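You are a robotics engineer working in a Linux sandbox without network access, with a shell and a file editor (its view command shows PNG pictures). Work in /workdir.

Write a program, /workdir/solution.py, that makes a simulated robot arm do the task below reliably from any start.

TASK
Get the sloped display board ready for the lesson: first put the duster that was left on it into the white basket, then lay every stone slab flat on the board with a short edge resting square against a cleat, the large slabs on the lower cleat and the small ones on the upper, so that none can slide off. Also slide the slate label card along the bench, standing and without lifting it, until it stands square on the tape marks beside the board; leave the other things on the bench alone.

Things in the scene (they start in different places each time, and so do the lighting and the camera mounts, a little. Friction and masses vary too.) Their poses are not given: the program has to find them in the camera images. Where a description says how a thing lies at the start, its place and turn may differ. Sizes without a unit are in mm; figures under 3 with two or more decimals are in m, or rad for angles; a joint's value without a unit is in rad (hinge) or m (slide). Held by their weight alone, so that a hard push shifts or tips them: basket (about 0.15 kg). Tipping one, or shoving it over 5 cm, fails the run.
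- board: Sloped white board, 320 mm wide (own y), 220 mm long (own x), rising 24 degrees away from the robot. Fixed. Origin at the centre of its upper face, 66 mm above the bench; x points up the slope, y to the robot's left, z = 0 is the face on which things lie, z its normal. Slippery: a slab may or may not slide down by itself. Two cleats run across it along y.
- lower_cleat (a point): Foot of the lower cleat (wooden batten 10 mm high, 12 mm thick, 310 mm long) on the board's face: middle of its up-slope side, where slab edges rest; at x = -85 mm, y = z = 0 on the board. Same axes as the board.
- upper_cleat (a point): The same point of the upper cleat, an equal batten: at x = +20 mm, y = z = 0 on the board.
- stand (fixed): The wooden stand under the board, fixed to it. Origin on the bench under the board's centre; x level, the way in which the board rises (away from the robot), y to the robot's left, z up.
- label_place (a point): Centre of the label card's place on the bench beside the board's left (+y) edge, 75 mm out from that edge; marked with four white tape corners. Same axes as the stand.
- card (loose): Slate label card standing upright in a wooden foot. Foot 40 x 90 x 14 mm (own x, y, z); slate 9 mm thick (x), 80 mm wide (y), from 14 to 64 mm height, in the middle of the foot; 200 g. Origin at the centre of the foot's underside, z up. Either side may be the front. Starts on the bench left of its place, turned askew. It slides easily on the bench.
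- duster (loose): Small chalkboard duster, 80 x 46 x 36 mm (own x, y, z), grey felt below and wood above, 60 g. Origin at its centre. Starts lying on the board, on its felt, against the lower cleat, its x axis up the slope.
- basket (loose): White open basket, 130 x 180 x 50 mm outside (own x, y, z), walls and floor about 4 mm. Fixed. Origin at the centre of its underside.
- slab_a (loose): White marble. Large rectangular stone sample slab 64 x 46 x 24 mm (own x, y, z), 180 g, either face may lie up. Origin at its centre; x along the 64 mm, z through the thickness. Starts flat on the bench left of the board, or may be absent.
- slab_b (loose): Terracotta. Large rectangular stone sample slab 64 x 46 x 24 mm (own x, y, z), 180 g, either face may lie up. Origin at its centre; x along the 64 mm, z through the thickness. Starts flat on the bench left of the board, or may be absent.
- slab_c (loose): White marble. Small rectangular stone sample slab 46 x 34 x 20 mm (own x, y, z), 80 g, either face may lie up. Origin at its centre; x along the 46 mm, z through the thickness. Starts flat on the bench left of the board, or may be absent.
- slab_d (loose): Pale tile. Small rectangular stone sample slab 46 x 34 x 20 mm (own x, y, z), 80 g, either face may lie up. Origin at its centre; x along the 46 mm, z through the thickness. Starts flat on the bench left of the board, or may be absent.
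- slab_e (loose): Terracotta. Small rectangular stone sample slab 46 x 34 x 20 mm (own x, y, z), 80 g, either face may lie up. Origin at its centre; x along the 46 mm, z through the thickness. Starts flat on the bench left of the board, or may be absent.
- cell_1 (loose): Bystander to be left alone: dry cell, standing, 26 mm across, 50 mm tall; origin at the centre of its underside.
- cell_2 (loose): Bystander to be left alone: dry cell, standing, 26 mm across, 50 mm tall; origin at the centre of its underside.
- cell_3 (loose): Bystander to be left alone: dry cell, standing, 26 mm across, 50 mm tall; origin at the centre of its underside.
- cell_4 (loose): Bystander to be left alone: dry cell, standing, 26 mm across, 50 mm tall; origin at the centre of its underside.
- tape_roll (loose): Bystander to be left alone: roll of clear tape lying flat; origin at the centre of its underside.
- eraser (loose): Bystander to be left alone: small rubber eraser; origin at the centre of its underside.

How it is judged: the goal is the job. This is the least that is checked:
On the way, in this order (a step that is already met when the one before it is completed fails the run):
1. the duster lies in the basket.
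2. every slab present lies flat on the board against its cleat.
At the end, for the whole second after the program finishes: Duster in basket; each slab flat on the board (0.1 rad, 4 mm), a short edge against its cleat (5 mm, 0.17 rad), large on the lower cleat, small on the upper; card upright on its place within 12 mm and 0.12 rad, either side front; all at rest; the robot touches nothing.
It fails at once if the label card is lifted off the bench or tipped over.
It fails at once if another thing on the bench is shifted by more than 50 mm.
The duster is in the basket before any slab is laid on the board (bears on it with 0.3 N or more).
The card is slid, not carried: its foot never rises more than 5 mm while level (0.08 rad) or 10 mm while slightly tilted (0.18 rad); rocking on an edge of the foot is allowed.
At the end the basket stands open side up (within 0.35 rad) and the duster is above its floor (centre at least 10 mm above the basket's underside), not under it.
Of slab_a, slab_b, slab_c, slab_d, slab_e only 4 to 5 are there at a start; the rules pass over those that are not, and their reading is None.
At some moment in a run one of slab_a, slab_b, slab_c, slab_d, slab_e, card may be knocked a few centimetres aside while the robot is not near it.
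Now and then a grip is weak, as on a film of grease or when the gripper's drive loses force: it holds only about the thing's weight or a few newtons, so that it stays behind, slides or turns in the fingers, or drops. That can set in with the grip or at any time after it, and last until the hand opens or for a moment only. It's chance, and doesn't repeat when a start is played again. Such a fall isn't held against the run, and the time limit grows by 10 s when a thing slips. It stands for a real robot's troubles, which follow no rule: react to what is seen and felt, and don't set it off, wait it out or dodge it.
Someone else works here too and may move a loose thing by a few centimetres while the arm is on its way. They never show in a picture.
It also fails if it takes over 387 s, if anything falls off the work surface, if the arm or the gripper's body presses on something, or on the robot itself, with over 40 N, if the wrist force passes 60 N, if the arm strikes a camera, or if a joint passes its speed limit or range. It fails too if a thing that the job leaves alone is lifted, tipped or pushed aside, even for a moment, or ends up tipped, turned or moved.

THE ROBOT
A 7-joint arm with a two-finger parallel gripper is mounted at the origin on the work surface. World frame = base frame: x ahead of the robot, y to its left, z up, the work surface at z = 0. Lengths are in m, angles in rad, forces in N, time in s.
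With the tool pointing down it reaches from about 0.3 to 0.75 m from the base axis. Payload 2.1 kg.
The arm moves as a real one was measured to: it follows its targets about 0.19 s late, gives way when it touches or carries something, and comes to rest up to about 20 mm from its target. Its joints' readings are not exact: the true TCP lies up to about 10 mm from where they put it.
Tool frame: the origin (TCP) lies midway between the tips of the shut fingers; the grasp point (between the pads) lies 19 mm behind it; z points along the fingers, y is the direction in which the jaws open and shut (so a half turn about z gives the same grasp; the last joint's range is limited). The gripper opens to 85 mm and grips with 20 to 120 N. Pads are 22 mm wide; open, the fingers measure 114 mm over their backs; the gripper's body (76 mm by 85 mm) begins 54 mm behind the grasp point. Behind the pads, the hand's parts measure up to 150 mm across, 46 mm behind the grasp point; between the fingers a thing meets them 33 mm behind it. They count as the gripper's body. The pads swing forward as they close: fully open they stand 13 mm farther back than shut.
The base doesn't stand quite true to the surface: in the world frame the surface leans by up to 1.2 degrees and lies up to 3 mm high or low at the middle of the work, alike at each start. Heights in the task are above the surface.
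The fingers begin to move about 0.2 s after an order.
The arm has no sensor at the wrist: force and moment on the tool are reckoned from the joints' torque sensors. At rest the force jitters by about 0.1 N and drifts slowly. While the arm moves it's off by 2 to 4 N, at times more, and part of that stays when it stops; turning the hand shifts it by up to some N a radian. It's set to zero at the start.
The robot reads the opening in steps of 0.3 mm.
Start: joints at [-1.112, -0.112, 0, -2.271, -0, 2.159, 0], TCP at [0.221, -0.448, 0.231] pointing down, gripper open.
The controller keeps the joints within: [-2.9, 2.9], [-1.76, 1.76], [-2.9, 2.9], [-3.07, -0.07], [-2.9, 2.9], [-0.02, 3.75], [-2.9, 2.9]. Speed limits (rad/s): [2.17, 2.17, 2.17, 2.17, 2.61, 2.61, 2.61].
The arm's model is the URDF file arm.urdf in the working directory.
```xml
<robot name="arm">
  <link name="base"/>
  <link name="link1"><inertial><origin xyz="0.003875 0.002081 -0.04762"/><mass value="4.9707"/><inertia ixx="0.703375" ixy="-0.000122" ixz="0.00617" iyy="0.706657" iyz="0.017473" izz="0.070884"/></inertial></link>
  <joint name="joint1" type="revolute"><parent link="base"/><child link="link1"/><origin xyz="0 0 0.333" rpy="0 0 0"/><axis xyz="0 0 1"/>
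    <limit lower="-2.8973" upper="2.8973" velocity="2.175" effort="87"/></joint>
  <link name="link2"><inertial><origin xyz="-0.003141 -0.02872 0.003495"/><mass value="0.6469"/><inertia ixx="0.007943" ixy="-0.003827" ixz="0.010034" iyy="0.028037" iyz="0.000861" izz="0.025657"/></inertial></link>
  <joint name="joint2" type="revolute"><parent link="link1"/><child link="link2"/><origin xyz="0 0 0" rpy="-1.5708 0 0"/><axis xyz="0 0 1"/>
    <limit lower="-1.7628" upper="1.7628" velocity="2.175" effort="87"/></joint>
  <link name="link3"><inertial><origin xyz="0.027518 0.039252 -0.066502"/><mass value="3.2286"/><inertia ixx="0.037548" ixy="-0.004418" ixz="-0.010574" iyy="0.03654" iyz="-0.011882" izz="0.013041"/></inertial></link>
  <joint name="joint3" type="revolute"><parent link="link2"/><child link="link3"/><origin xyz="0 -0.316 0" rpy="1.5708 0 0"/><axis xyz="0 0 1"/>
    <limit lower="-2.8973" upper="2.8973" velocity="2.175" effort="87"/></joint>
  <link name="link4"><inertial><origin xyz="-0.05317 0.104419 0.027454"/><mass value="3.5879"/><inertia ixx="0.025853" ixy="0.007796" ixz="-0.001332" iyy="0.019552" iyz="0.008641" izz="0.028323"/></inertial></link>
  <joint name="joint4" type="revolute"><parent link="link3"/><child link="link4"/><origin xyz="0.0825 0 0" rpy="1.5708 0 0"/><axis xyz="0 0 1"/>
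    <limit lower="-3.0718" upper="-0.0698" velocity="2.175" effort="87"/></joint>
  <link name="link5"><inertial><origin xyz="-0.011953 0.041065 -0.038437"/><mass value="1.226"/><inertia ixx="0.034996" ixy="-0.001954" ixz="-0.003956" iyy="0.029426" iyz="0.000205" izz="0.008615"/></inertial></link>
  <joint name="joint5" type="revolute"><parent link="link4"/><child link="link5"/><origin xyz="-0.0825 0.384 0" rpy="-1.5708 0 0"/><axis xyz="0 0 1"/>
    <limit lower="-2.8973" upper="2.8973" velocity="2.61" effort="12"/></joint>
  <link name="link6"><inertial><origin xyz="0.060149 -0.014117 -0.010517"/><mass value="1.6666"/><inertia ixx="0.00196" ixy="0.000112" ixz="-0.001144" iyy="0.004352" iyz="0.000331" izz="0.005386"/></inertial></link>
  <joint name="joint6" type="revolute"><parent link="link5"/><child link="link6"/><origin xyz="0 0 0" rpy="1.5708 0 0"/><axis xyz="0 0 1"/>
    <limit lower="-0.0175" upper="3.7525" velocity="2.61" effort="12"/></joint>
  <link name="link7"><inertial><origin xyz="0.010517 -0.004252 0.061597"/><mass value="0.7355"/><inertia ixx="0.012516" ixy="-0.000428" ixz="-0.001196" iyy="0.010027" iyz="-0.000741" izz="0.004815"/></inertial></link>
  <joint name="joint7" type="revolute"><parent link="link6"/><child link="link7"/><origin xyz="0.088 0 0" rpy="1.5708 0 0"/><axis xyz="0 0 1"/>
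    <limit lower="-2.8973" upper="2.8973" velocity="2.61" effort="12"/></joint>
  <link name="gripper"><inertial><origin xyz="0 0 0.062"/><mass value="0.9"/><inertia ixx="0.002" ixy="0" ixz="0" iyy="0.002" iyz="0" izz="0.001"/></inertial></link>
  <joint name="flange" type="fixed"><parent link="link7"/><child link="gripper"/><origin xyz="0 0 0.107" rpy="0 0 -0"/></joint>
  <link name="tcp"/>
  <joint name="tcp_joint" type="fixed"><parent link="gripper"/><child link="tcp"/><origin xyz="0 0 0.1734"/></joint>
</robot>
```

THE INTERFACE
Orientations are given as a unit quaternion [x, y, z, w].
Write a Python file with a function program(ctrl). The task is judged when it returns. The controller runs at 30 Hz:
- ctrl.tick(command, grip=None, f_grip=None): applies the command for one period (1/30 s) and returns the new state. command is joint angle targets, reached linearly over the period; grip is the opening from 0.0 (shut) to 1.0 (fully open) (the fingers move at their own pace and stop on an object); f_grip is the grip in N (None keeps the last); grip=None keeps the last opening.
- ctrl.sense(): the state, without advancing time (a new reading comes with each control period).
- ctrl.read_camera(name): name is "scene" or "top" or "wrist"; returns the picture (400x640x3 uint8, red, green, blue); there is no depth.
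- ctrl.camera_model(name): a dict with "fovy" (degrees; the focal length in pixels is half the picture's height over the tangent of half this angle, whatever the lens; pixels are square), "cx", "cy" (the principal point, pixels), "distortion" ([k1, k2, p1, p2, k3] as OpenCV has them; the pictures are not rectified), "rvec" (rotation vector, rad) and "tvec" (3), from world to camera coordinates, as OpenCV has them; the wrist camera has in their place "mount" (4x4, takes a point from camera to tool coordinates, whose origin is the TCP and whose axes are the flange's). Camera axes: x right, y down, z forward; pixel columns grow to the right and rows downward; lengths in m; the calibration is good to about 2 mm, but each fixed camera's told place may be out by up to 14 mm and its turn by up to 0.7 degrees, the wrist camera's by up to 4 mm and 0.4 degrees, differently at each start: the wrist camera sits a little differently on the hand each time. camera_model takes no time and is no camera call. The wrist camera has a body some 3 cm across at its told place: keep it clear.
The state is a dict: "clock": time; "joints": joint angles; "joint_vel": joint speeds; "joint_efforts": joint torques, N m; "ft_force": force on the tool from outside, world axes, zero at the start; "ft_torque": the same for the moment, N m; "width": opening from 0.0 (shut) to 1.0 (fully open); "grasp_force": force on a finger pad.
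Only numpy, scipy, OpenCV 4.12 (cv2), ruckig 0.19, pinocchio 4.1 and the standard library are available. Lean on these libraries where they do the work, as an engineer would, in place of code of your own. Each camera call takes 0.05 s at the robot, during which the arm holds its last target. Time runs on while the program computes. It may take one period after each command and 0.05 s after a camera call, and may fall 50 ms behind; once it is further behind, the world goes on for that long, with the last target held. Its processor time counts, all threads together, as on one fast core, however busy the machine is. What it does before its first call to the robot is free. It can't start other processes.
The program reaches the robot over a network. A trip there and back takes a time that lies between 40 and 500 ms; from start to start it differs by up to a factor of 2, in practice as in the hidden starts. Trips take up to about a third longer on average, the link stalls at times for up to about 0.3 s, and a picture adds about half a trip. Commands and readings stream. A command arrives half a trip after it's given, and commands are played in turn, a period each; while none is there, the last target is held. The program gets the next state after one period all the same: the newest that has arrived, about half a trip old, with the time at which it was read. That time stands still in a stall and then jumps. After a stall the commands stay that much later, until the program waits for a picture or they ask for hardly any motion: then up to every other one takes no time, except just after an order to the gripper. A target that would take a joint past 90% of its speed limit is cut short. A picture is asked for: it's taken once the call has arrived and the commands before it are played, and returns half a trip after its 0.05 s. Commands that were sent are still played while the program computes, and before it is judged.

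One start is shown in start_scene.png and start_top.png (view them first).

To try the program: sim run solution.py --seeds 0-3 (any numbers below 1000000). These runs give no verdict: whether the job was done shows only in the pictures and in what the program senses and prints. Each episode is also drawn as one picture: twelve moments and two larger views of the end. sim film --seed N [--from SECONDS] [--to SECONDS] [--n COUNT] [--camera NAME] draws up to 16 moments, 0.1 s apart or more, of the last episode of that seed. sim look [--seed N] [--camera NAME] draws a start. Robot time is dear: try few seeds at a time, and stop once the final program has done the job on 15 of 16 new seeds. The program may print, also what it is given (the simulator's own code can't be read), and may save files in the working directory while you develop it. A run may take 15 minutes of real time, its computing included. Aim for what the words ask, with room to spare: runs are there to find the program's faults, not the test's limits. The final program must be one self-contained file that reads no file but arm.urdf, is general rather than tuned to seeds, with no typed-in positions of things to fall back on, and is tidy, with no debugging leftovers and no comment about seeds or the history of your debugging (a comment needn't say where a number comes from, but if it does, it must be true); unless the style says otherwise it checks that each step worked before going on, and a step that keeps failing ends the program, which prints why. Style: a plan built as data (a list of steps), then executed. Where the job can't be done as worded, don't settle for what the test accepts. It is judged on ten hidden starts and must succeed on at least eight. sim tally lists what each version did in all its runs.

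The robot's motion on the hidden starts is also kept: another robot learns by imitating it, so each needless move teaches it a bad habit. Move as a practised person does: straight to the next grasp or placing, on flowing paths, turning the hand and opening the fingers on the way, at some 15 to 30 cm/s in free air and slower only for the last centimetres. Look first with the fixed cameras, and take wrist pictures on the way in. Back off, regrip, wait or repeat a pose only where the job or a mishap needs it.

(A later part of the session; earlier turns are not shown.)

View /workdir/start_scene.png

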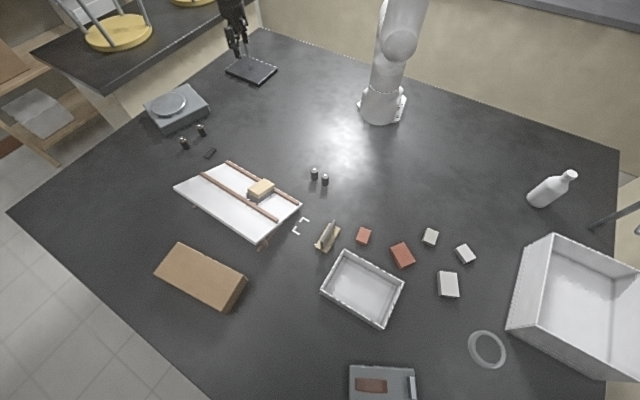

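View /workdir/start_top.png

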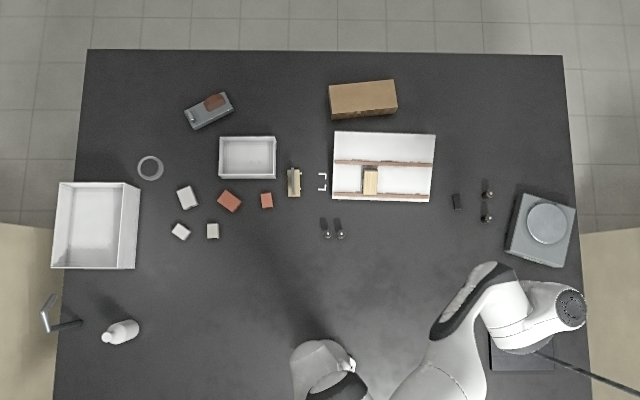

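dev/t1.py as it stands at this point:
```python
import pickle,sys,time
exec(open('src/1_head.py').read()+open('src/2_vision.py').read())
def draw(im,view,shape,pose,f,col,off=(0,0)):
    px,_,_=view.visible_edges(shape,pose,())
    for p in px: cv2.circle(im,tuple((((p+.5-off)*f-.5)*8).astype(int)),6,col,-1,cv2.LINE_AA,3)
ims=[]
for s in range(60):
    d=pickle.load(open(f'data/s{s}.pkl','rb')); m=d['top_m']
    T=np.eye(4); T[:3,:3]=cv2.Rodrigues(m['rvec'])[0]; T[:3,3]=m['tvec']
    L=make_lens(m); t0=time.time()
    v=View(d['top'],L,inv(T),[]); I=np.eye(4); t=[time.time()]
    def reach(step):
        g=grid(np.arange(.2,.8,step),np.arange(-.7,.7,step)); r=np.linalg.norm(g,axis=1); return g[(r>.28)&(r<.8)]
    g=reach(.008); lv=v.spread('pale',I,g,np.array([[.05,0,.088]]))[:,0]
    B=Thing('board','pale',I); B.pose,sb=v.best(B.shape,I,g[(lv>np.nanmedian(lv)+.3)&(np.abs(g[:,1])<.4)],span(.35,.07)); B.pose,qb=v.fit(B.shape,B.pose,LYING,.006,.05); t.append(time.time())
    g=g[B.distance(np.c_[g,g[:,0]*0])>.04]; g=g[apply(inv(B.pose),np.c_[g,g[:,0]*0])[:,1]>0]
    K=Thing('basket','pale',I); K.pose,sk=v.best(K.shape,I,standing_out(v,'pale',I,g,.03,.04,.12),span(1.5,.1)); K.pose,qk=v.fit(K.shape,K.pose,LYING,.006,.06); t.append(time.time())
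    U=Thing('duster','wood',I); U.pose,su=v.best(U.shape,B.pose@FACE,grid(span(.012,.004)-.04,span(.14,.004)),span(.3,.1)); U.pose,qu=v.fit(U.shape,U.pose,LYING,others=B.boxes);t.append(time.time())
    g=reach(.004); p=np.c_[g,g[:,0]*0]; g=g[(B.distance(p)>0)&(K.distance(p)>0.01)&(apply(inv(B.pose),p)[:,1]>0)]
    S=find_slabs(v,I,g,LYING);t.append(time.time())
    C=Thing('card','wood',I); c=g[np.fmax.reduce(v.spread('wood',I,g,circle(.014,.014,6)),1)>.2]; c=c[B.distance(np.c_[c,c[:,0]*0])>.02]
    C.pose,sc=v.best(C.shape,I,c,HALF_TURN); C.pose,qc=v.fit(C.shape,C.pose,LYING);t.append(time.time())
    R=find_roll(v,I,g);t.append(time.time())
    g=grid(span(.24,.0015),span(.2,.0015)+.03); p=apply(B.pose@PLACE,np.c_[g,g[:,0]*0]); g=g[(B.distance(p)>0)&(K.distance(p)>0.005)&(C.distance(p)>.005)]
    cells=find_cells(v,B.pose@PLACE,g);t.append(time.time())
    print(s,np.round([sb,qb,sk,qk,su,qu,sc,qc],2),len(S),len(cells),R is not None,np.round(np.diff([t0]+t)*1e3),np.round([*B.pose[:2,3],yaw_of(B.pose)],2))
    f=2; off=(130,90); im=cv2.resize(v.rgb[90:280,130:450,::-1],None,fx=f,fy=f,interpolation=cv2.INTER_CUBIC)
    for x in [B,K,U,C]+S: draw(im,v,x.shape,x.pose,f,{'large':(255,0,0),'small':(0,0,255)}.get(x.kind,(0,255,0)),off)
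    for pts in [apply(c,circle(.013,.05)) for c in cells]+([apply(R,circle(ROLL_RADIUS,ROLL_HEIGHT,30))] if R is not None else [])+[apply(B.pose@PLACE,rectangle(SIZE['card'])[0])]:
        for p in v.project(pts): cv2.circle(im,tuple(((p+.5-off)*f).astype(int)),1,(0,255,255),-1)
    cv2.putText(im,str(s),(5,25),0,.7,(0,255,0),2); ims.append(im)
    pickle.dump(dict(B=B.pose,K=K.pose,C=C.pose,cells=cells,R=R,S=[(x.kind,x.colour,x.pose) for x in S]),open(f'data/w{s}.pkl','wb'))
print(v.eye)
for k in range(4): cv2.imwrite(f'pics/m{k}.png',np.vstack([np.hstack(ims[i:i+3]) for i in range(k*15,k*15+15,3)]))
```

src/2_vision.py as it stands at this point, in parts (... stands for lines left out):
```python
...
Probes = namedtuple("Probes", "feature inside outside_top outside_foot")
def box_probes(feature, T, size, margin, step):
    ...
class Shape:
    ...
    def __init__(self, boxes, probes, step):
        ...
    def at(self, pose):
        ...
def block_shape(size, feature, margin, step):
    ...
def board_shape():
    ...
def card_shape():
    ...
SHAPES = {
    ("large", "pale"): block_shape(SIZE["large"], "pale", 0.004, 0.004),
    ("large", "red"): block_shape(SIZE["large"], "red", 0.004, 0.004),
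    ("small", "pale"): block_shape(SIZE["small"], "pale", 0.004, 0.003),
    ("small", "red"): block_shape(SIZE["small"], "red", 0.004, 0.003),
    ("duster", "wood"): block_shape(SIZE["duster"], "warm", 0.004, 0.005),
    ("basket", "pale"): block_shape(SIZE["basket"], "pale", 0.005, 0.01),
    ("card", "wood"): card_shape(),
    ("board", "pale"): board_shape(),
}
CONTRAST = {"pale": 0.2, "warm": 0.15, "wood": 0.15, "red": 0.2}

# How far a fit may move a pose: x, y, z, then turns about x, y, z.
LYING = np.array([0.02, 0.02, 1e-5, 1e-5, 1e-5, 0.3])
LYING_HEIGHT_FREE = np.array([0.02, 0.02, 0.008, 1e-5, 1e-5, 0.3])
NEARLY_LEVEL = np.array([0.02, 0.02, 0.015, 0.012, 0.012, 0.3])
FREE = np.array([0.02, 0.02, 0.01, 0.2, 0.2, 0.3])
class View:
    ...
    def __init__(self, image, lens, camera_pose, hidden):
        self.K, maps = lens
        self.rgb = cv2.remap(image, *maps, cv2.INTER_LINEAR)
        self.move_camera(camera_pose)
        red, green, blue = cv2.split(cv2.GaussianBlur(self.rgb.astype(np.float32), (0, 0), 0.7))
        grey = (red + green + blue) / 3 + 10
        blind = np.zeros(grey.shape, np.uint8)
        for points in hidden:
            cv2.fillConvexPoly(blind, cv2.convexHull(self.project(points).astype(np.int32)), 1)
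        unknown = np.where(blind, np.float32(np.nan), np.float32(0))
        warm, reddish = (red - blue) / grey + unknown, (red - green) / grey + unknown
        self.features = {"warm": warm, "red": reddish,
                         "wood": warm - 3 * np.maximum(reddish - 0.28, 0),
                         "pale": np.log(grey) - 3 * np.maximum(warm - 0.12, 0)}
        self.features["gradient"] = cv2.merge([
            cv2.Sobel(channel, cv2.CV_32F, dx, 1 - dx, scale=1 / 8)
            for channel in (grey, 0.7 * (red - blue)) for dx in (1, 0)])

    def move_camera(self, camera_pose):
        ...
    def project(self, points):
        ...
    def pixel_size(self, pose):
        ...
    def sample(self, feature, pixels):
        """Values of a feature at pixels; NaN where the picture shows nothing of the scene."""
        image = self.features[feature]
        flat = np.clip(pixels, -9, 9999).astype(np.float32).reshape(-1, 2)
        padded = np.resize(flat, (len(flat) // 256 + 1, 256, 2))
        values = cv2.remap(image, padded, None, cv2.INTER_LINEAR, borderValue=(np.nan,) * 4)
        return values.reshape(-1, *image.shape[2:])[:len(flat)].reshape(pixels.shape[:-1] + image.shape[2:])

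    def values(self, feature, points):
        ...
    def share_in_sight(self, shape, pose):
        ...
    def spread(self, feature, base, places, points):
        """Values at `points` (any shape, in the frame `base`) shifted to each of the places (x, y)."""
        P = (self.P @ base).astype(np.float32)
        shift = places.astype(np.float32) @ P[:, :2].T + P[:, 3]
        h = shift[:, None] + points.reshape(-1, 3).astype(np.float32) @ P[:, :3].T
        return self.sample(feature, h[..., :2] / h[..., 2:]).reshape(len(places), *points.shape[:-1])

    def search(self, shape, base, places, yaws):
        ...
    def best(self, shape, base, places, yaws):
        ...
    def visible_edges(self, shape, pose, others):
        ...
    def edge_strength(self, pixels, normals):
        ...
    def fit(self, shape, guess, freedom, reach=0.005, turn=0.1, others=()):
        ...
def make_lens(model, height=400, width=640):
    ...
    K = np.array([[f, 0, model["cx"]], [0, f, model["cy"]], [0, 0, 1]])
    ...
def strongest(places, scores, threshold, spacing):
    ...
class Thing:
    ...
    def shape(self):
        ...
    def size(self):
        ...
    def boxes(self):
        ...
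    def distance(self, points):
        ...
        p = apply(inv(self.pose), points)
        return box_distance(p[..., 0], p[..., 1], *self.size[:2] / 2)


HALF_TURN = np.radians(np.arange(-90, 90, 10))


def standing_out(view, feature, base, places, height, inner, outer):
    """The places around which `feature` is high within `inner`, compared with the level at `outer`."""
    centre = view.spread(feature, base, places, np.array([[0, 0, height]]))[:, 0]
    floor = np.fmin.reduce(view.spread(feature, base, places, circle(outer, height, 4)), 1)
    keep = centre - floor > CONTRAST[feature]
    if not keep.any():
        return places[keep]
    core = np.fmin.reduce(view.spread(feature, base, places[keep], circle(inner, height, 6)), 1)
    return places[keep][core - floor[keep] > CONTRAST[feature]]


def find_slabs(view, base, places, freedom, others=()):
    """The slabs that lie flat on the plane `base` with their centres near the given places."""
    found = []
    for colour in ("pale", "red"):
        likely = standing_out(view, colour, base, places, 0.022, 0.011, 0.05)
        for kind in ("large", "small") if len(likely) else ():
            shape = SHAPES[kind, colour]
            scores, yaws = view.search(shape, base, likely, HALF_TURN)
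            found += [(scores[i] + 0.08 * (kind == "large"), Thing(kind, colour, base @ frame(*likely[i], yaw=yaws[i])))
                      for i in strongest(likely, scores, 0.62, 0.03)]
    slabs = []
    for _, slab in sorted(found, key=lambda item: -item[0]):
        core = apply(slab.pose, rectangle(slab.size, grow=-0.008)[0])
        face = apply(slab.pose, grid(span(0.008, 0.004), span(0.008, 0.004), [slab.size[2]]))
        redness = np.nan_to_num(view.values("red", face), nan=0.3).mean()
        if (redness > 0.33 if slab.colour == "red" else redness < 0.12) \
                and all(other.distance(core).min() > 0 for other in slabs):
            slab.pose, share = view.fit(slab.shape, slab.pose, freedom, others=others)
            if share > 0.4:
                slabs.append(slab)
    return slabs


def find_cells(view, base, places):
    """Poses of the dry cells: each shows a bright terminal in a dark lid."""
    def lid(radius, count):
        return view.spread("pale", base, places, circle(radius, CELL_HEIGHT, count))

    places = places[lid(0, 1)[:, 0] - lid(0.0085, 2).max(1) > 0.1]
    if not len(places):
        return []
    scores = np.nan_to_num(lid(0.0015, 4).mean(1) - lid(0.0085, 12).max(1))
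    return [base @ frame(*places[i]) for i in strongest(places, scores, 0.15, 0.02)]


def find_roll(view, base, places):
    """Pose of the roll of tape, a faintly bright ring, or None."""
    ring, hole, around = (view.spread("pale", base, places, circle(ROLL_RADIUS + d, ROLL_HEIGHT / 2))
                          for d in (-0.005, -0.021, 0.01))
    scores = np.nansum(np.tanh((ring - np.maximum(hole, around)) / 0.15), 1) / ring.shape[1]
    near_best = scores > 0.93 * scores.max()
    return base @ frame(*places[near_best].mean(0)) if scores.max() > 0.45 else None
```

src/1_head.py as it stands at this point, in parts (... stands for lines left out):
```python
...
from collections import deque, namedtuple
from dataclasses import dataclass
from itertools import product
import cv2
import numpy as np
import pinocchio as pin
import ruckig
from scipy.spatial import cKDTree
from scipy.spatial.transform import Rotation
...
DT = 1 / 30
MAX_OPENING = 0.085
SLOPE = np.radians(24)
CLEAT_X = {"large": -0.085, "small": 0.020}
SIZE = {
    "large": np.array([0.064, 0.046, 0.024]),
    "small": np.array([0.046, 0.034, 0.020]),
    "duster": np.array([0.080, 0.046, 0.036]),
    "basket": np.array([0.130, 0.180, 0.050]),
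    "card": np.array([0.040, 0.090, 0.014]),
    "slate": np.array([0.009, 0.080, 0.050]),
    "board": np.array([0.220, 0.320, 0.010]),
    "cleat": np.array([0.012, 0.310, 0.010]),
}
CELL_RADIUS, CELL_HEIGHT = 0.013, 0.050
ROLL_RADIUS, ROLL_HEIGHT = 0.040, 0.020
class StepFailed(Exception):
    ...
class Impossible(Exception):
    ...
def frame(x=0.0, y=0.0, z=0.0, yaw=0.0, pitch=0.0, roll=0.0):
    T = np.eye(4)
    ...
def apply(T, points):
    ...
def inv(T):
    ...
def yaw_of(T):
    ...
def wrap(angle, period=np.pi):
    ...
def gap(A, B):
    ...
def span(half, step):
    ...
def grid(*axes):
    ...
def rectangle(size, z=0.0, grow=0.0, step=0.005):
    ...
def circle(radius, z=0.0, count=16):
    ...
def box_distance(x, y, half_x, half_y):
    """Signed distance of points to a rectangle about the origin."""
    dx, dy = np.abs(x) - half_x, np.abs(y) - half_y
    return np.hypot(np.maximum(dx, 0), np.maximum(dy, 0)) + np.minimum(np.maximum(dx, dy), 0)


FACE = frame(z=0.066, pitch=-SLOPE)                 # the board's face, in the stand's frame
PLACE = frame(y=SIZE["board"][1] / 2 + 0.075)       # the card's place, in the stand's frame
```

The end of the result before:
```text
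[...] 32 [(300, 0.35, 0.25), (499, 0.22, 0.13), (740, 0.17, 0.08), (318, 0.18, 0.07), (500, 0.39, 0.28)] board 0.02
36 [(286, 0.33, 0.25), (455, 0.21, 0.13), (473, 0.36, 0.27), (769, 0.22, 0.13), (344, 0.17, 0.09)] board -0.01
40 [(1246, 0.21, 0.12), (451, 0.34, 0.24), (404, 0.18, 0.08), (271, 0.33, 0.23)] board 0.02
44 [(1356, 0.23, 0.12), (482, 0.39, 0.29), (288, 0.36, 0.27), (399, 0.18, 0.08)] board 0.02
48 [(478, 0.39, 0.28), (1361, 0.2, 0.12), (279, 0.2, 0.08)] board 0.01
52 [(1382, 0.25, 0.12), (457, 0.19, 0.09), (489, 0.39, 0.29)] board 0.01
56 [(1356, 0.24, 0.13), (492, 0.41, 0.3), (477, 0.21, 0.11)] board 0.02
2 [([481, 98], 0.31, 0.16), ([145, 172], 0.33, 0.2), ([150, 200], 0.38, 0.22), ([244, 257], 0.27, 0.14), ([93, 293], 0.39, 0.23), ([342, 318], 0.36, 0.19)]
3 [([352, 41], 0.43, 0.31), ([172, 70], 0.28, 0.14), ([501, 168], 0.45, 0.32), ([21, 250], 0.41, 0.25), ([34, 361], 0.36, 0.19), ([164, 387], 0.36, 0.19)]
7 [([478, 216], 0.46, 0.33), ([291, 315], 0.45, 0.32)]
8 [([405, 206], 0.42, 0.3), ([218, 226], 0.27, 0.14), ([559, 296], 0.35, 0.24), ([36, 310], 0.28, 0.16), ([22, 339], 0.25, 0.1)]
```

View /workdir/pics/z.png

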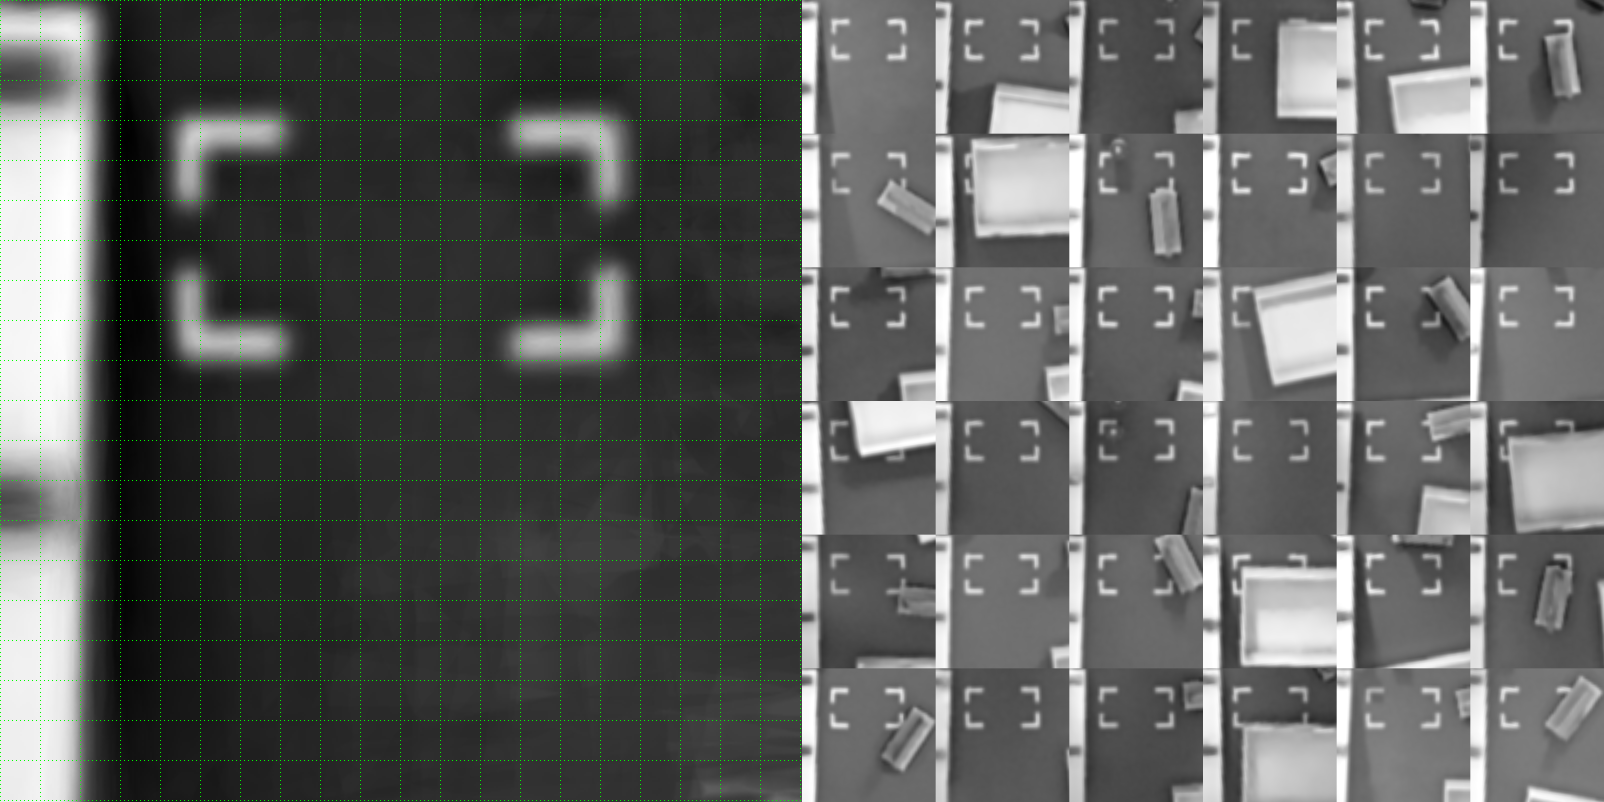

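```bash
cd /workdir; python3 - <<'E'
import re
p='src/2_vision.py'; s=open(p).read()
s=s.replace('''warm - 3 * np.maximum(reddish - 0.28, 0)''','''warm - 7 * np.maximum(reddish - 0.58 * warm - 0.01, 0)''')
s=s.replace('''3 * np.maximum(warm - 0.12, 0)}''','''3 * np.maximum(warm - 0.07, 0)}''')
s=s.replace('''CONTRAST = {"pale": 0.2, "warm": 0.15, "wood": 0.15, "red": 0.2}''','''CONTRAST = {"pale": 0.2, "warm": 0.08, "wood": 0.08, "red": 0.12}''')
a=s.index('def standing_out'); b=s.index('def find_cells')
s=s[:a]+'''def standing_out(view, feature, base, places, height, inner, outer):
    """The places where `feature` is higher all over the radius `inner` than mostly at `outer`."""
    centre = view.spread(feature, base, places, np.array([[0, 0, height]]))[:, 0]
    around = view.spread(feature, base, places, circle(outer, height, 8))
    floor = np.sort(np.nan_to_num(around, nan=np.nanmedian(centre)), 1)[:, 4] + CONTRAST[feature]
    places, floor = places[centre > floor], floor[centre > floor]
    return places[np.fmin.reduce(view.spread(feature, base, places, circle(inner, height, 8)), 1) > floor]


def looks_like_stone(view, slab):
    """Whether the slab's upper face shows one even colour, and the right one."""
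    face = apply(slab.pose, grid(*(np.linspace(-h, h, 7) for h in slab.size[:2] / 2 - 0.007), slab.size[2:]))
    face = face[np.isfinite(view.values("red", face))]
    if len(face) < 15:
        return False
    if slab.colour == "red":
        return np.percentile(view.values("red", face), 30) > 0.19
    low, high = np.percentile(view.values("pale", face), [10, 90])
    return high - low < 0.2 and np.median(view.values("warm", face)) < 0.11


def find_slabs(view, base, places, freedom, others=()):
    """The slabs that lie flat on the plane `base` with their centres near the given places."""
    found = []
    for colour in ("pale", "red"):
        likely = standing_out(view, colour, base, places, 0.022, 0.012, 0.05)
        for kind in ("large", "small") if len(likely) else ():
            scores, yaws = view.search(SHAPES[kind, colour], base, likely, HALF_TURN)
            found += [(scores[i], Thing(kind, colour, base @ frame(*likely[i], yaw=yaws[i])))
                      for i in strongest(likely, scores, 0.55, 0.03)]
    slabs = []
    for score, slab in sorted(found, key=lambda item: -item[0]):
        core = apply(slab.pose, rectangle(slab.size, grow=-0.008)[0])
        if all(other.distance(core).min() > 0 for other in slabs) and looks_like_stone(view, slab):
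            slab.pose, share = view.fit(slab.shape, slab.pose, freedom, others=others)
            slab.dbg=(round(float(score),2),round(float(share),2),round(float(np.linalg.norm(slab.pose[:2,3])),2))
            if share > 0.4:
                slabs.append(slab)
    return slabs


def find_card(view, base, places):
    wooden = np.fmax.reduce(view.spread("wood", base, places, circle(0.014, SIZE["card"][2], 6)), 1) > 0.13
    return view.best(SHAPES["card", "wood"], base, places[wooden], HALF_TURN)


'''+s[b:]
s=s.replace('''.reshape(len(places), *points.shape[:-1])''','''.reshape(len(places), *points.shape[:-1])''')
s=s.replace('''padded = np.resize(flat, (len(flat) // 256 + 1, 256, 2))''','''padded = np.zeros((len(flat) // 256 + 1, 256, 2), np.float32)
        padded.reshape(-1, 2)[:len(flat)] = flat''')
s=s.replace('''    scores = np.nan_to_num(lid(0.0015, 4).mean(1) - lid(0.0085, 12).max(1))
    return [base @ frame(*places[i]) for i in strongest(places, scores, 0.15, 0.02)]''','''    scores = np.nan_to_num(lid(0.001, 4).mean(1) - np.sort(lid(0.008, 12), 1)[:, -2])
    ii=strongest(places, scores, 0.08, 0.02); view.dbg=np.round(scores[ii],2)
    return [base @ frame(*places[i]) for i in ii]''')
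s=s.replace('''    return base @ frame(*places[near_best].mean(0)) if scores.max() > 0.45 else None''','''    view.dbg2=scores.max()
    return base @ frame(*places[near_best].mean(0)) if scores.max() > 0.45 else None''')
open(p,'w').write(s)
p='src/1_head.py'; s=open(p).read(); s=s.replace('frame(y=SIZE["board"][1]','frame(-0.04,y=SIZE["board"][1]'); open(p,'w').write(s)
p='dev/t1.py'; s=open(p).read()
s=s.replace('''c=g[np.fmax.reduce(v.spread('wood',I,g,circle(.014,.014,6)),1)>.2]; c=c[B.distance(np.c_[c,c[:,0]*0])>.02]''','c=g[B.distance(np.c_[g,g[:,0]*0])>.02]').replace("v.best(C.shape,I,c,HALF_TURN)","find_card(v,I,c)")
s=s.replace("R=find_roll(v,I,g)","R=find_roll(v,I,grid(np.arange(.25,.8,.005),np.arange(.1,.7,.005)))")
s=s.replace("&(C.distance(p)>.005)]","&(np.min([x.distance(p) for x in [C]+S],0)>.008)]")
s=s.replace("print(s,np.round([sb,qb,sk,qk,su,qu,sc,qc],2),len(S),len(cells),R is not None,np.round(np.diff([t0]+t)*1e3),np.round([*B.pose[:2,3],yaw_of(B.pose)],2))","print(s,np.round([su,sc,qc,v.dbg2],2),v.dbg,*[x.kind[0]+x.colour[0]+'%.2f/%.2f/%.2f'%x.dbg for x in S])")
s=s.replace("print(v.eye)","print(np.round(np.diff([t0]+t)*1e3))")
open(p,'w').write(s)
E
OMP_NUM_THREADS=1 python3 dev/t1.py
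```

View /workdir/pics/m2.png

```text
0 [0.84 0.65 0.86 0.99] [0.49 0.26 0.23 0.2  0.19 0.18 0.16] sp1.00/0.89/0.62 sp1.00/0.85/0.59 lp1.00/0.90/0.71 lr0.76/0.69/0.53 lr0.76/0.85/0.71 lp0.71/0.69/0.72 sp0.57/0.52/0.79
1 [0.91 0.71 0.72 0.97] [0.46 0.42 0.31 0.27 0.22 0.22 0.13] sp1.00/0.98/0.65 lp1.00/0.85/0.71 sp1.00/0.80/0.65 lr0.76/0.84/0.44 lr0.76/0.64/0.61 sp0.58/0.52/0.72
2 [0.87 0.71 0.8  0.98] [0.52 0.45 0.34 0.28 0.23 0.21 0.12 0.1 ] sp1.00/0.98/0.66 lp1.00/0.86/0.69 sp1.00/0.99/0.56 lr0.81/0.64/0.51 lp0.74/0.61/0.73
3 [0.77 0.59 0.97 0.99] [0.49 0.44 0.36 0.27] sp1.00/1.00/0.51 sp1.00/0.94/0.67 lp1.00/0.96/0.51 lr0.79/0.51/0.60 lp0.75/0.60/0.71 lr0.75/0.92/0.68
4 [0.9  0.75 0.82 0.99] [0.45 0.31 0.31 0.26 0.2  0.13] lp1.00/0.91/0.59 sp1.00/0.82/0.66 sp1.00/0.89/0.66 lp0.75/0.66/0.71 sr0.75/1.00/0.49 lr0.75/0.95/0.61
5 [0.89 0.57 0.32 0.99] [0.37 0.31 0.3  0.26 0.19 0.17 0.13] lp1.00/0.84/0.66 sp1.00/0.98/0.57 sp1.00/1.00/0.52 lr0.75/0.99/0.64 sr0.74/1.00/0.46 sp0.56/0.48/0.78
6 [0.81 0.54 0.99 0.99] [0.41 0.39 0.38 0.32 0.27 0.22 0.08] lp1.00/0.87/0.59 sp1.00/0.96/0.53 sp1.00/0.89/0.71 lr0.81/0.65/0.64 lp0.73/0.70/0.70
7 [0.87 0.66 0.83 0.99] [0.49 0.11] sp1.00/1.00/0.43 sp1.00/0.97/0.50 lp1.00/0.98/0.56 lr0.85/0.58/0.66 lr0.75/0.80/0.66 lp0.73/0.71/0.71 sp0.58/0.43/0.78
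8 [0.81 0.58 0.86 0.98] [0.47 0.46 0.28 0.24 0.19 0.13 0.09] sp1.00/1.00/0.46 sp1.00/0.98/0.56 lr0.82/0.53/0.56 lr0.74/0.94/0.64 lp0.69/0.65/0.71
9 [0.81 0.68 0.79 0.99] [0.51 0.45 0.35 0.29 0.29 0.23] sp1.00/1.00/0.56 sp1.00/0.85/0.70 lp1.00/0.88/0.61 lr0.79/0.52/0.70 lr0.79/0.86/0.71 sp0.60/0.60/0.73
10 [0.9  0.62 0.95 0.98] [0.42 0.37 0.29 0.28 0.24 0.21] lp1.00/1.00/0.47 sp1.00/1.00/0.53 sp1.00/0.97/0.66 lr0.79/0.55/0.65 lp0.73/0.64/0.72
11 [0.88 0.73 0.82 0.97] [0.56 0.51 0.34 0.33 0.32 0.29 0.13] sp1.00/1.00/0.52 lp1.00/0.91/0.46 sp1.00/1.00/0.60 lr0.74/1.00/0.52 sp0.62/0.63/0.70
12 [0.9  0.67 0.71 1.  ] [0.56 0.49 0.46 0.29 0.26 0.26 0.26 0.13 0.1 ] sp1.00/0.99/0.61 lp1.00/0.95/0.52 sp1.00/1.00/0.59 lr0.81/0.45/0.71
13 [0.9  0.58 0.81 0.98] [0.48 0.45 0.28 0.26 0.26 0.23] sp1.00/1.00/0.48 sp1.00/0.98/0.67 lp1.00/0.96/0.59 lr0.74/0.54/0.69 lr0.74/0.91/0.74 lp0.73/0.66/0.74
14 [0.92 0.62 0.79 0.99] [0.48 0.45 0.33 0.3  0.28 0.23 0.08] sp1.00/0.93/0.72 sp1.00/0.97/0.51 lr0.81/0.70/0.66 lr0.79/0.89/0.58 sp0.56/0.51/0.66
15 [0.86 0.65 0.82 0.97] [0.26 0.19] sp1.00/0.89/0.62 lp1.00/0.87/0.70 sp1.00/1.00/0.60 lr0.80/0.68/0.68 lr0.75/0.84/0.47
16 [0.93 0.58 0.8  1.  ] [0.54 0.45 0.4  0.32 0.31 0.27] sp1.00/1.00/0.54 sp1.00/0.81/0.70 sr0.77/0.92/0.43 lr0.76/0.77/0.66
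17 [0.79 0.59 0.95 0.98] [0.39 0.3  0.3  0.27 0.22 0.16] lp1.00/0.91/0.52 sp1.00/0.94/0.65 sp1.00/0.96/0.69 lr0.78/0.52/0.62 lr0.78/0.76/0.71 lp0.77/0.59/0.73
18 [0.77 0.58 0.71 1.  ] [0.27 0.27 0.25 0.19 0.14 0.13] sp1.00/0.97/0.60 sp1.00/1.00/0.52 lp1.00/0.83/0.68 lr0.85/0.71/0.69 lr0.81/0.84/0.54
19 [0.87 0.62 0.97 0.99] [0.43 0.42 0.25 0.25 0.24 0.22 0.16 0.11] lp1.00/1.00/0.59 sp1.00/0.99/0.45 lr0.83/0.47/0.73 lp0.75/0.64/0.73 lr0.73/1.00/0.56
20 [0.86 0.62 0.82 0.99] [0.58 0.58 0.39 0.28 0.22 0.16] sp1.00/1.00/0.50 lp1.00/0.84/0.64 sp1.00/0.88/0.69 lr0.77/0.72/0.46 lp0.76/0.67/0.71 lr0.75/0.99/0.55
21 [0.85 0.59 0.53 0.94] [0.46 0.41 0.29 0.24 0.21 0.2  0.15 0.13 0.11 0.09] sp1.00/0.92/0.63 sp1.00/0.90/0.73 lp1.00/0.79/0.70 lr0.81/0.59/0.53 lp0.76/0.65/0.74 lr0.75/0.98/0.55
22 [0.84 0.56 0.77 1.  ] [0.49 0.48 0.3  0.29 0.26] sp1.00/1.00/0.51 sp1.00/1.00/0.42 lp1.00/0.85/0.68 lr0.80/0.53/0.62 lr0.75/0.86/0.57 lp0.74/0.68/0.71 sp0.61/0.51/0.73
23 [0.81 0.68 0.64 0.99] [0.52 0.52 0.32 0.31 0.23 0.2  0.17 0.16 0.15 0.15 0.11 0.08] sp1.00/0.88/0.69 lp1.00/0.90/0.71 lr0.80/0.54/0.55 lr0.78/0.79/0.53 lp0.75/0.63/0.72
24 [0.84 0.58 0.45 0.99] [0.51 0.45 0.37 0.31 0.29 0.26 0.18 0.18] sp1.00/1.00/0.47 lp1.00/0.94/0.70 sp1.00/0.96/0.57 lp0.77/0.61/0.73 lr0.75/0.96/0.55
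25 [0.88 0.59 0.73 0.98] [0.41 0.33 0.31 0.29 0.2  0.19] sp1.00/0.94/0.69 sp1.00/0.82/0.59 lp1.00/0.80/0.55 lr0.75/0.79/0.64 sr0.74/0.89/0.50
26 [0.9  0.6  0.86 0.99] [0.46 0.39 0.39 0.31 0.31 0.3 ] lp1.00/1.00/0.50 sp1.00/1.00/0.42 sp1.00/0.99/0.59 lr0.73/0.91/0.55 sp0.68/0.53/0.71
27 [0.83 0.66 0.95 0.98] [0.33 0.26 0.1 ] lp1.00/0.95/0.60 sp1.00/0.96/0.71 sp1.00/0.93/0.70 lp0.79/0.60/0.71 lr0.77/0.87/0.64 lr0.77/0.53/0.64
28 [0.78 0.67 0.92 0.99] [0.54 0.43 0.33 0.31 0.24 0.18] lp1.00/0.90/0.65 sp1.00/0.85/0.70 sp1.00/1.00/0.50 lr0.81/0.61/0.58 lr0.76/0.94/0.66 lp0.75/0.60/0.73
29 [0.91 0.73 0.61 1.  ] [0.57 0.52 0.34 0.28 0.23 0.19 0.18 0.17 0.16 0.14 0.11 0.09] lp1.00/0.91/0.60 sp1.00/0.86/0.66 lr0.79/0.64/0.48 lr0.78/0.94/0.56 lp0.71/0.70/0.70 sp0.55/0.42/0.74
30 [0.88 0.64 0.85 0.98] [0.53 0.48 0.46 0.37 0.37 0.24 0.23] lp1.00/0.82/0.57 sp1.00/0.83/0.62 lr0.75/0.98/0.68 sr0.74/1.00/0.63
31 [0.93 0.58 0.87 0.95] [0.59 0.55 0.33 0.28 0.27 0.23 0.11 0.1  0.08 0.08] sp1.00/1.00/0.49 sp1.00/0.94/0.53 lr0.83/0.58/0.70 lp0.78/0.67/0.73 lr0.75/0.84/0.62 sp0.56/0.52/0.75
32 [0.77 0.61 0.86 0.97] [0.49 0.47 0.36 0.27 0.27 0.26] lp1.00/0.85/0.63 sp1.00/0.99/0.52 sp1.00/0.85/0.67 lr0.82/0.51/0.72 lp0.77/0.69/0.74 lr0.76/0.80/0.59
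33 [0.9  0.7  0.87 0.98] [0.56 0.44 0.35 0.35 0.18] lp1.00/0.86/0.70 sp1.00/0.98/0.42 sp1.00/0.88/0.68 lr0.78/0.51/0.58 lp0.78/0.59/0.72 lr0.73/0.96/0.60
34 [0.83 0.57 0.81 0.99] [0.42 0.33 0.26 0.24 0.24 0.23] lp1.00/0.96/0.62 sp1.00/0.96/0.57 lr0.78/0.52/0.67 lp0.75/0.60/0.71 lr0.73/0.88/0.52
35 [0.86 0.61 0.84 0.95] [0.42 0.41 0.37 0.29 0.19 0.09] lp1.00/0.94/0.54 sp1.00/0.99/0.51 sp1.00/0.88/0.67 lr0.79/0.56/0.71 lp0.74/0.69/0.72
36 [0.9  0.61 0.88 0.98] [0.5  0.42 0.28 0.28 0.28 0.18] lp1.00/0.93/0.69 sp1.00/0.96/0.71 sp1.00/1.00/0.44 lr0.77/0.69/0.69 lp0.76/0.71/0.72 lr0.75/0.97/0.58
37 [0.76 0.64 0.67 0.99] [0.47 0.44 0.31 0.31 0.23 0.22 0.09] sp1.00/0.98/0.63 lp1.00/0.84/0.72 sp1.00/1.00/0.55 lr0.85/0.53/0.50 lr0.78/0.89/0.70 lp0.77/0.62/0.73
38 [0.86 0.64 0.68 0.99] [0.44 0.43 0.34 0.25 0.23 0.22 0.08] lp1.00/0.93/0.62 sp1.00/0.89/0.71 sp1.00/0.94/0.67 lr0.76/0.65/0.59 lr0.74/0.80/0.52
39 [0.84 0.62 0.81 0.96] [0.56 0.32 0.3  0.16 0.11 0.08] sp1.00/0.99/0.51 lp1.00/1.00/0.62 sp1.00/0.94/0.71 lr0.82/0.85/0.61 sr0.80/0.98/0.48 lp0.75/0.61/0.71 sp0.61/0.43/0.77
40 [0.87 0.59 0.57 1.  ] [0.26 0.23 0.22 0.19 0.13 0.1  0.1  0.08] sp1.00/0.94/0.58 sp1.00/1.00/0.59 lp1.00/0.85/0.45 lp0.73/0.59/0.70 lr0.70/0.92/0.53 lr0.69/0.68/0.48
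41 [0.88 0.59 0.81 0.98] [0.44 0.42 0.25 0.23 0.23 0.12 0.09] lp1.00/0.94/0.46 sp1.00/1.00/0.52 sp1.00/0.86/0.68 lr0.76/0.80/0.64 lr0.76/0.68/0.59 lp0.75/0.68/0.72
42 [0.89 0.64 0.86 0.98] [0.37 0.36 0.19] lp1.00/0.91/0.70 sp1.00/1.00/0.58 sp1.00/1.00/0.57 lr0.74/0.57/0.52
43 [0.91 0.72 0.86 0.99] [0.48 0.44 0.31 0.31 0.22 0.13 0.09] lp1.00/0.90/0.65 sp1.00/0.99/0.62 sp1.00/1.00/0.57 lr0.82/0.65/0.72 lp0.75/0.70/0.72 sp0.58/0.41/0.73
44 [0.89 0.62 0.86 0.98] [0.52 0.46 0.33 0.33 0.3  0.18 0.11 0.09] sp1.00/0.98/0.70 lp1.00/1.00/0.45 lr0.81/0.91/0.66 lr0.80/0.65/0.57 lp0.72/0.68/0.72 sp0.56/0.42/0.67
45 [0.85 0.68 0.82 1.  ] [0.44 0.41 0.34 0.26 0.24 0.2 ] sp1.00/0.96/0.72 lp1.00/0.82/0.69 sp1.00/0.85/0.60 lr0.75/0.55/0.53 lp0.72/0.65/0.71 sp0.55/0.51/0.70
46 [0.92 0.6  0.99 0.99] [0.46 0.4  0.36 0.27 0.23 0.17 0.09 0.08] sp1.00/0.97/0.52 lp1.00/0.86/0.65 sp1.00/0.99/0.59 lp0.78/0.65/0.71 lr0.75/0.80/0.67
47 [0.85 0.58 0.74 0.97] [0.49 0.45 0.27 0.25 0.25 0.22 0.17] sp1.00/1.00/0.45 lp1.00/0.84/0.66 lr0.85/0.57/0.71 lr0.77/0.89/0.60 lp0.73/0.65/0.74 sp0.55/0.43/0.75
48 [0.76 0.59 0.72 0.99] [0.64 0.54 0.4  0.39 0.24 0.22] sp1.00/0.90/0.64 lp1.00/0.85/0.72 sp1.00/1.00/0.51 lr0.76/1.00/0.59 lp0.69/0.69/0.71
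49 [0.86 0.69 0.9  0.91] [0.49 0.47 0.27 0.26 0.24 0.13] sp1.00/0.93/0.61 lp1.00/0.90/0.52 lr0.79/0.60/0.45 lr0.77/0.77/0.66 sp0.61/0.46/0.71
50 [0.91 0.68 0.94 0.99] [0.56 0.32 0.31 0.3  0.3  0.13 0.09] sp1.00/0.97/0.50 lp1.00/0.80/0.69 lr0.80/0.56/0.54 lr0.74/1.00/0.45 lp0.70/0.68/0.69
51 [0.82 0.62 0.88 0.98] [0.42 0.37 0.36 0.32 0.27 0.27 0.16 0.11] sp1.00/0.93/0.72 lp1.00/1.00/0.50 sp1.00/1.00/0.47 lp0.76/0.60/0.74 lr0.76/0.88/0.59 sr0.73/0.86/0.66
52 [0.84 0.66 0.87 0.99] [0.42 0.37 0.28 0.27 0.09] sp1.00/0.98/0.57 sp1.00/0.95/0.64 lp1.00/0.98/0.49 lr0.80/0.85/0.59 lp0.72/0.62/0.71 sp0.56/0.42/0.76
53 [0.86 0.63 0.64 0.98] [0.57 0.54 0.29 0.28 0.26 0.25 0.23 0.18 0.12] sp1.00/0.99/0.66 sp1.00/0.85/0.67 lr0.81/0.62/0.44 lp0.76/0.54/0.70 lr0.76/0.89/0.59 sp0.56/0.53/0.70
54 [0.81 0.63 0.78 0.99] [0.51 0.46 0.3  0.23 0.21 0.21 0.15] sp1.00/0.98/0.69 lp1.00/0.98/0.61 sp1.00/0.93/0.62 lr0.79/0.46/0.71 lr0.74/0.96/0.49 lp0.71/0.65/0.71
55 [0.9  0.61 0.76 0.99] [0.43 0.38 0.28 0.22 0.21 0.16 0.11] sp1.00/0.95/0.50 sp1.00/1.00/0.53 lp1.00/0.86/0.60 lr0.80/0.56/0.58 lr0.77/0.83/0.70 lp0.56/0.60/0.77
56 [0.88 0.68 0.79 0.99] [0.55 0.54 0.32 0.24 0.2  0.1  0.08] sp1.00/1.00/0.46 lp1.00/0.89/0.72 sp1.00/1.00/0.54 lr0.82/0.91/0.72 sp0.60/0.42/0.71 sp0.56/0.51/0.74
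57 [0.88 0.56 0.93 0.99] [0.46 0.44 0.29 0.24 0.23 0.22 0.1 ] sp1.00/1.00/0.47 lp1.00/0.89/0.67 lr0.82/0.55/0.72 lr0.80/1.00/0.44 lp0.76/0.69/0.71 sp0.58/0.52/0.72
58 [0.88 0.63 0.72 0.99] [0.51 0.48 0.27 0.25 0.24 0.13 0.09] sp1.00/0.97/0.65 lp1.00/0.83/0.70 sp1.00/0.85/0.57 lr0.76/0.85/0.61 lr0.74/0.65/0.55
59 [0.9  0.63 0.83 0.97] [0.48 0.47 0.3  0.28 0.27 0.23 0.22 0.11] sp1.00/0.93/0.59 sp1.00/0.85/0.71 lp1.00/0.84/0.59 lr0.82/0.81/0.49 lp0.76/0.69/0.71 sp0.56/0.51/0.74
[ 4. 65. 16.  9. 50. 34. 15. 24.]
```

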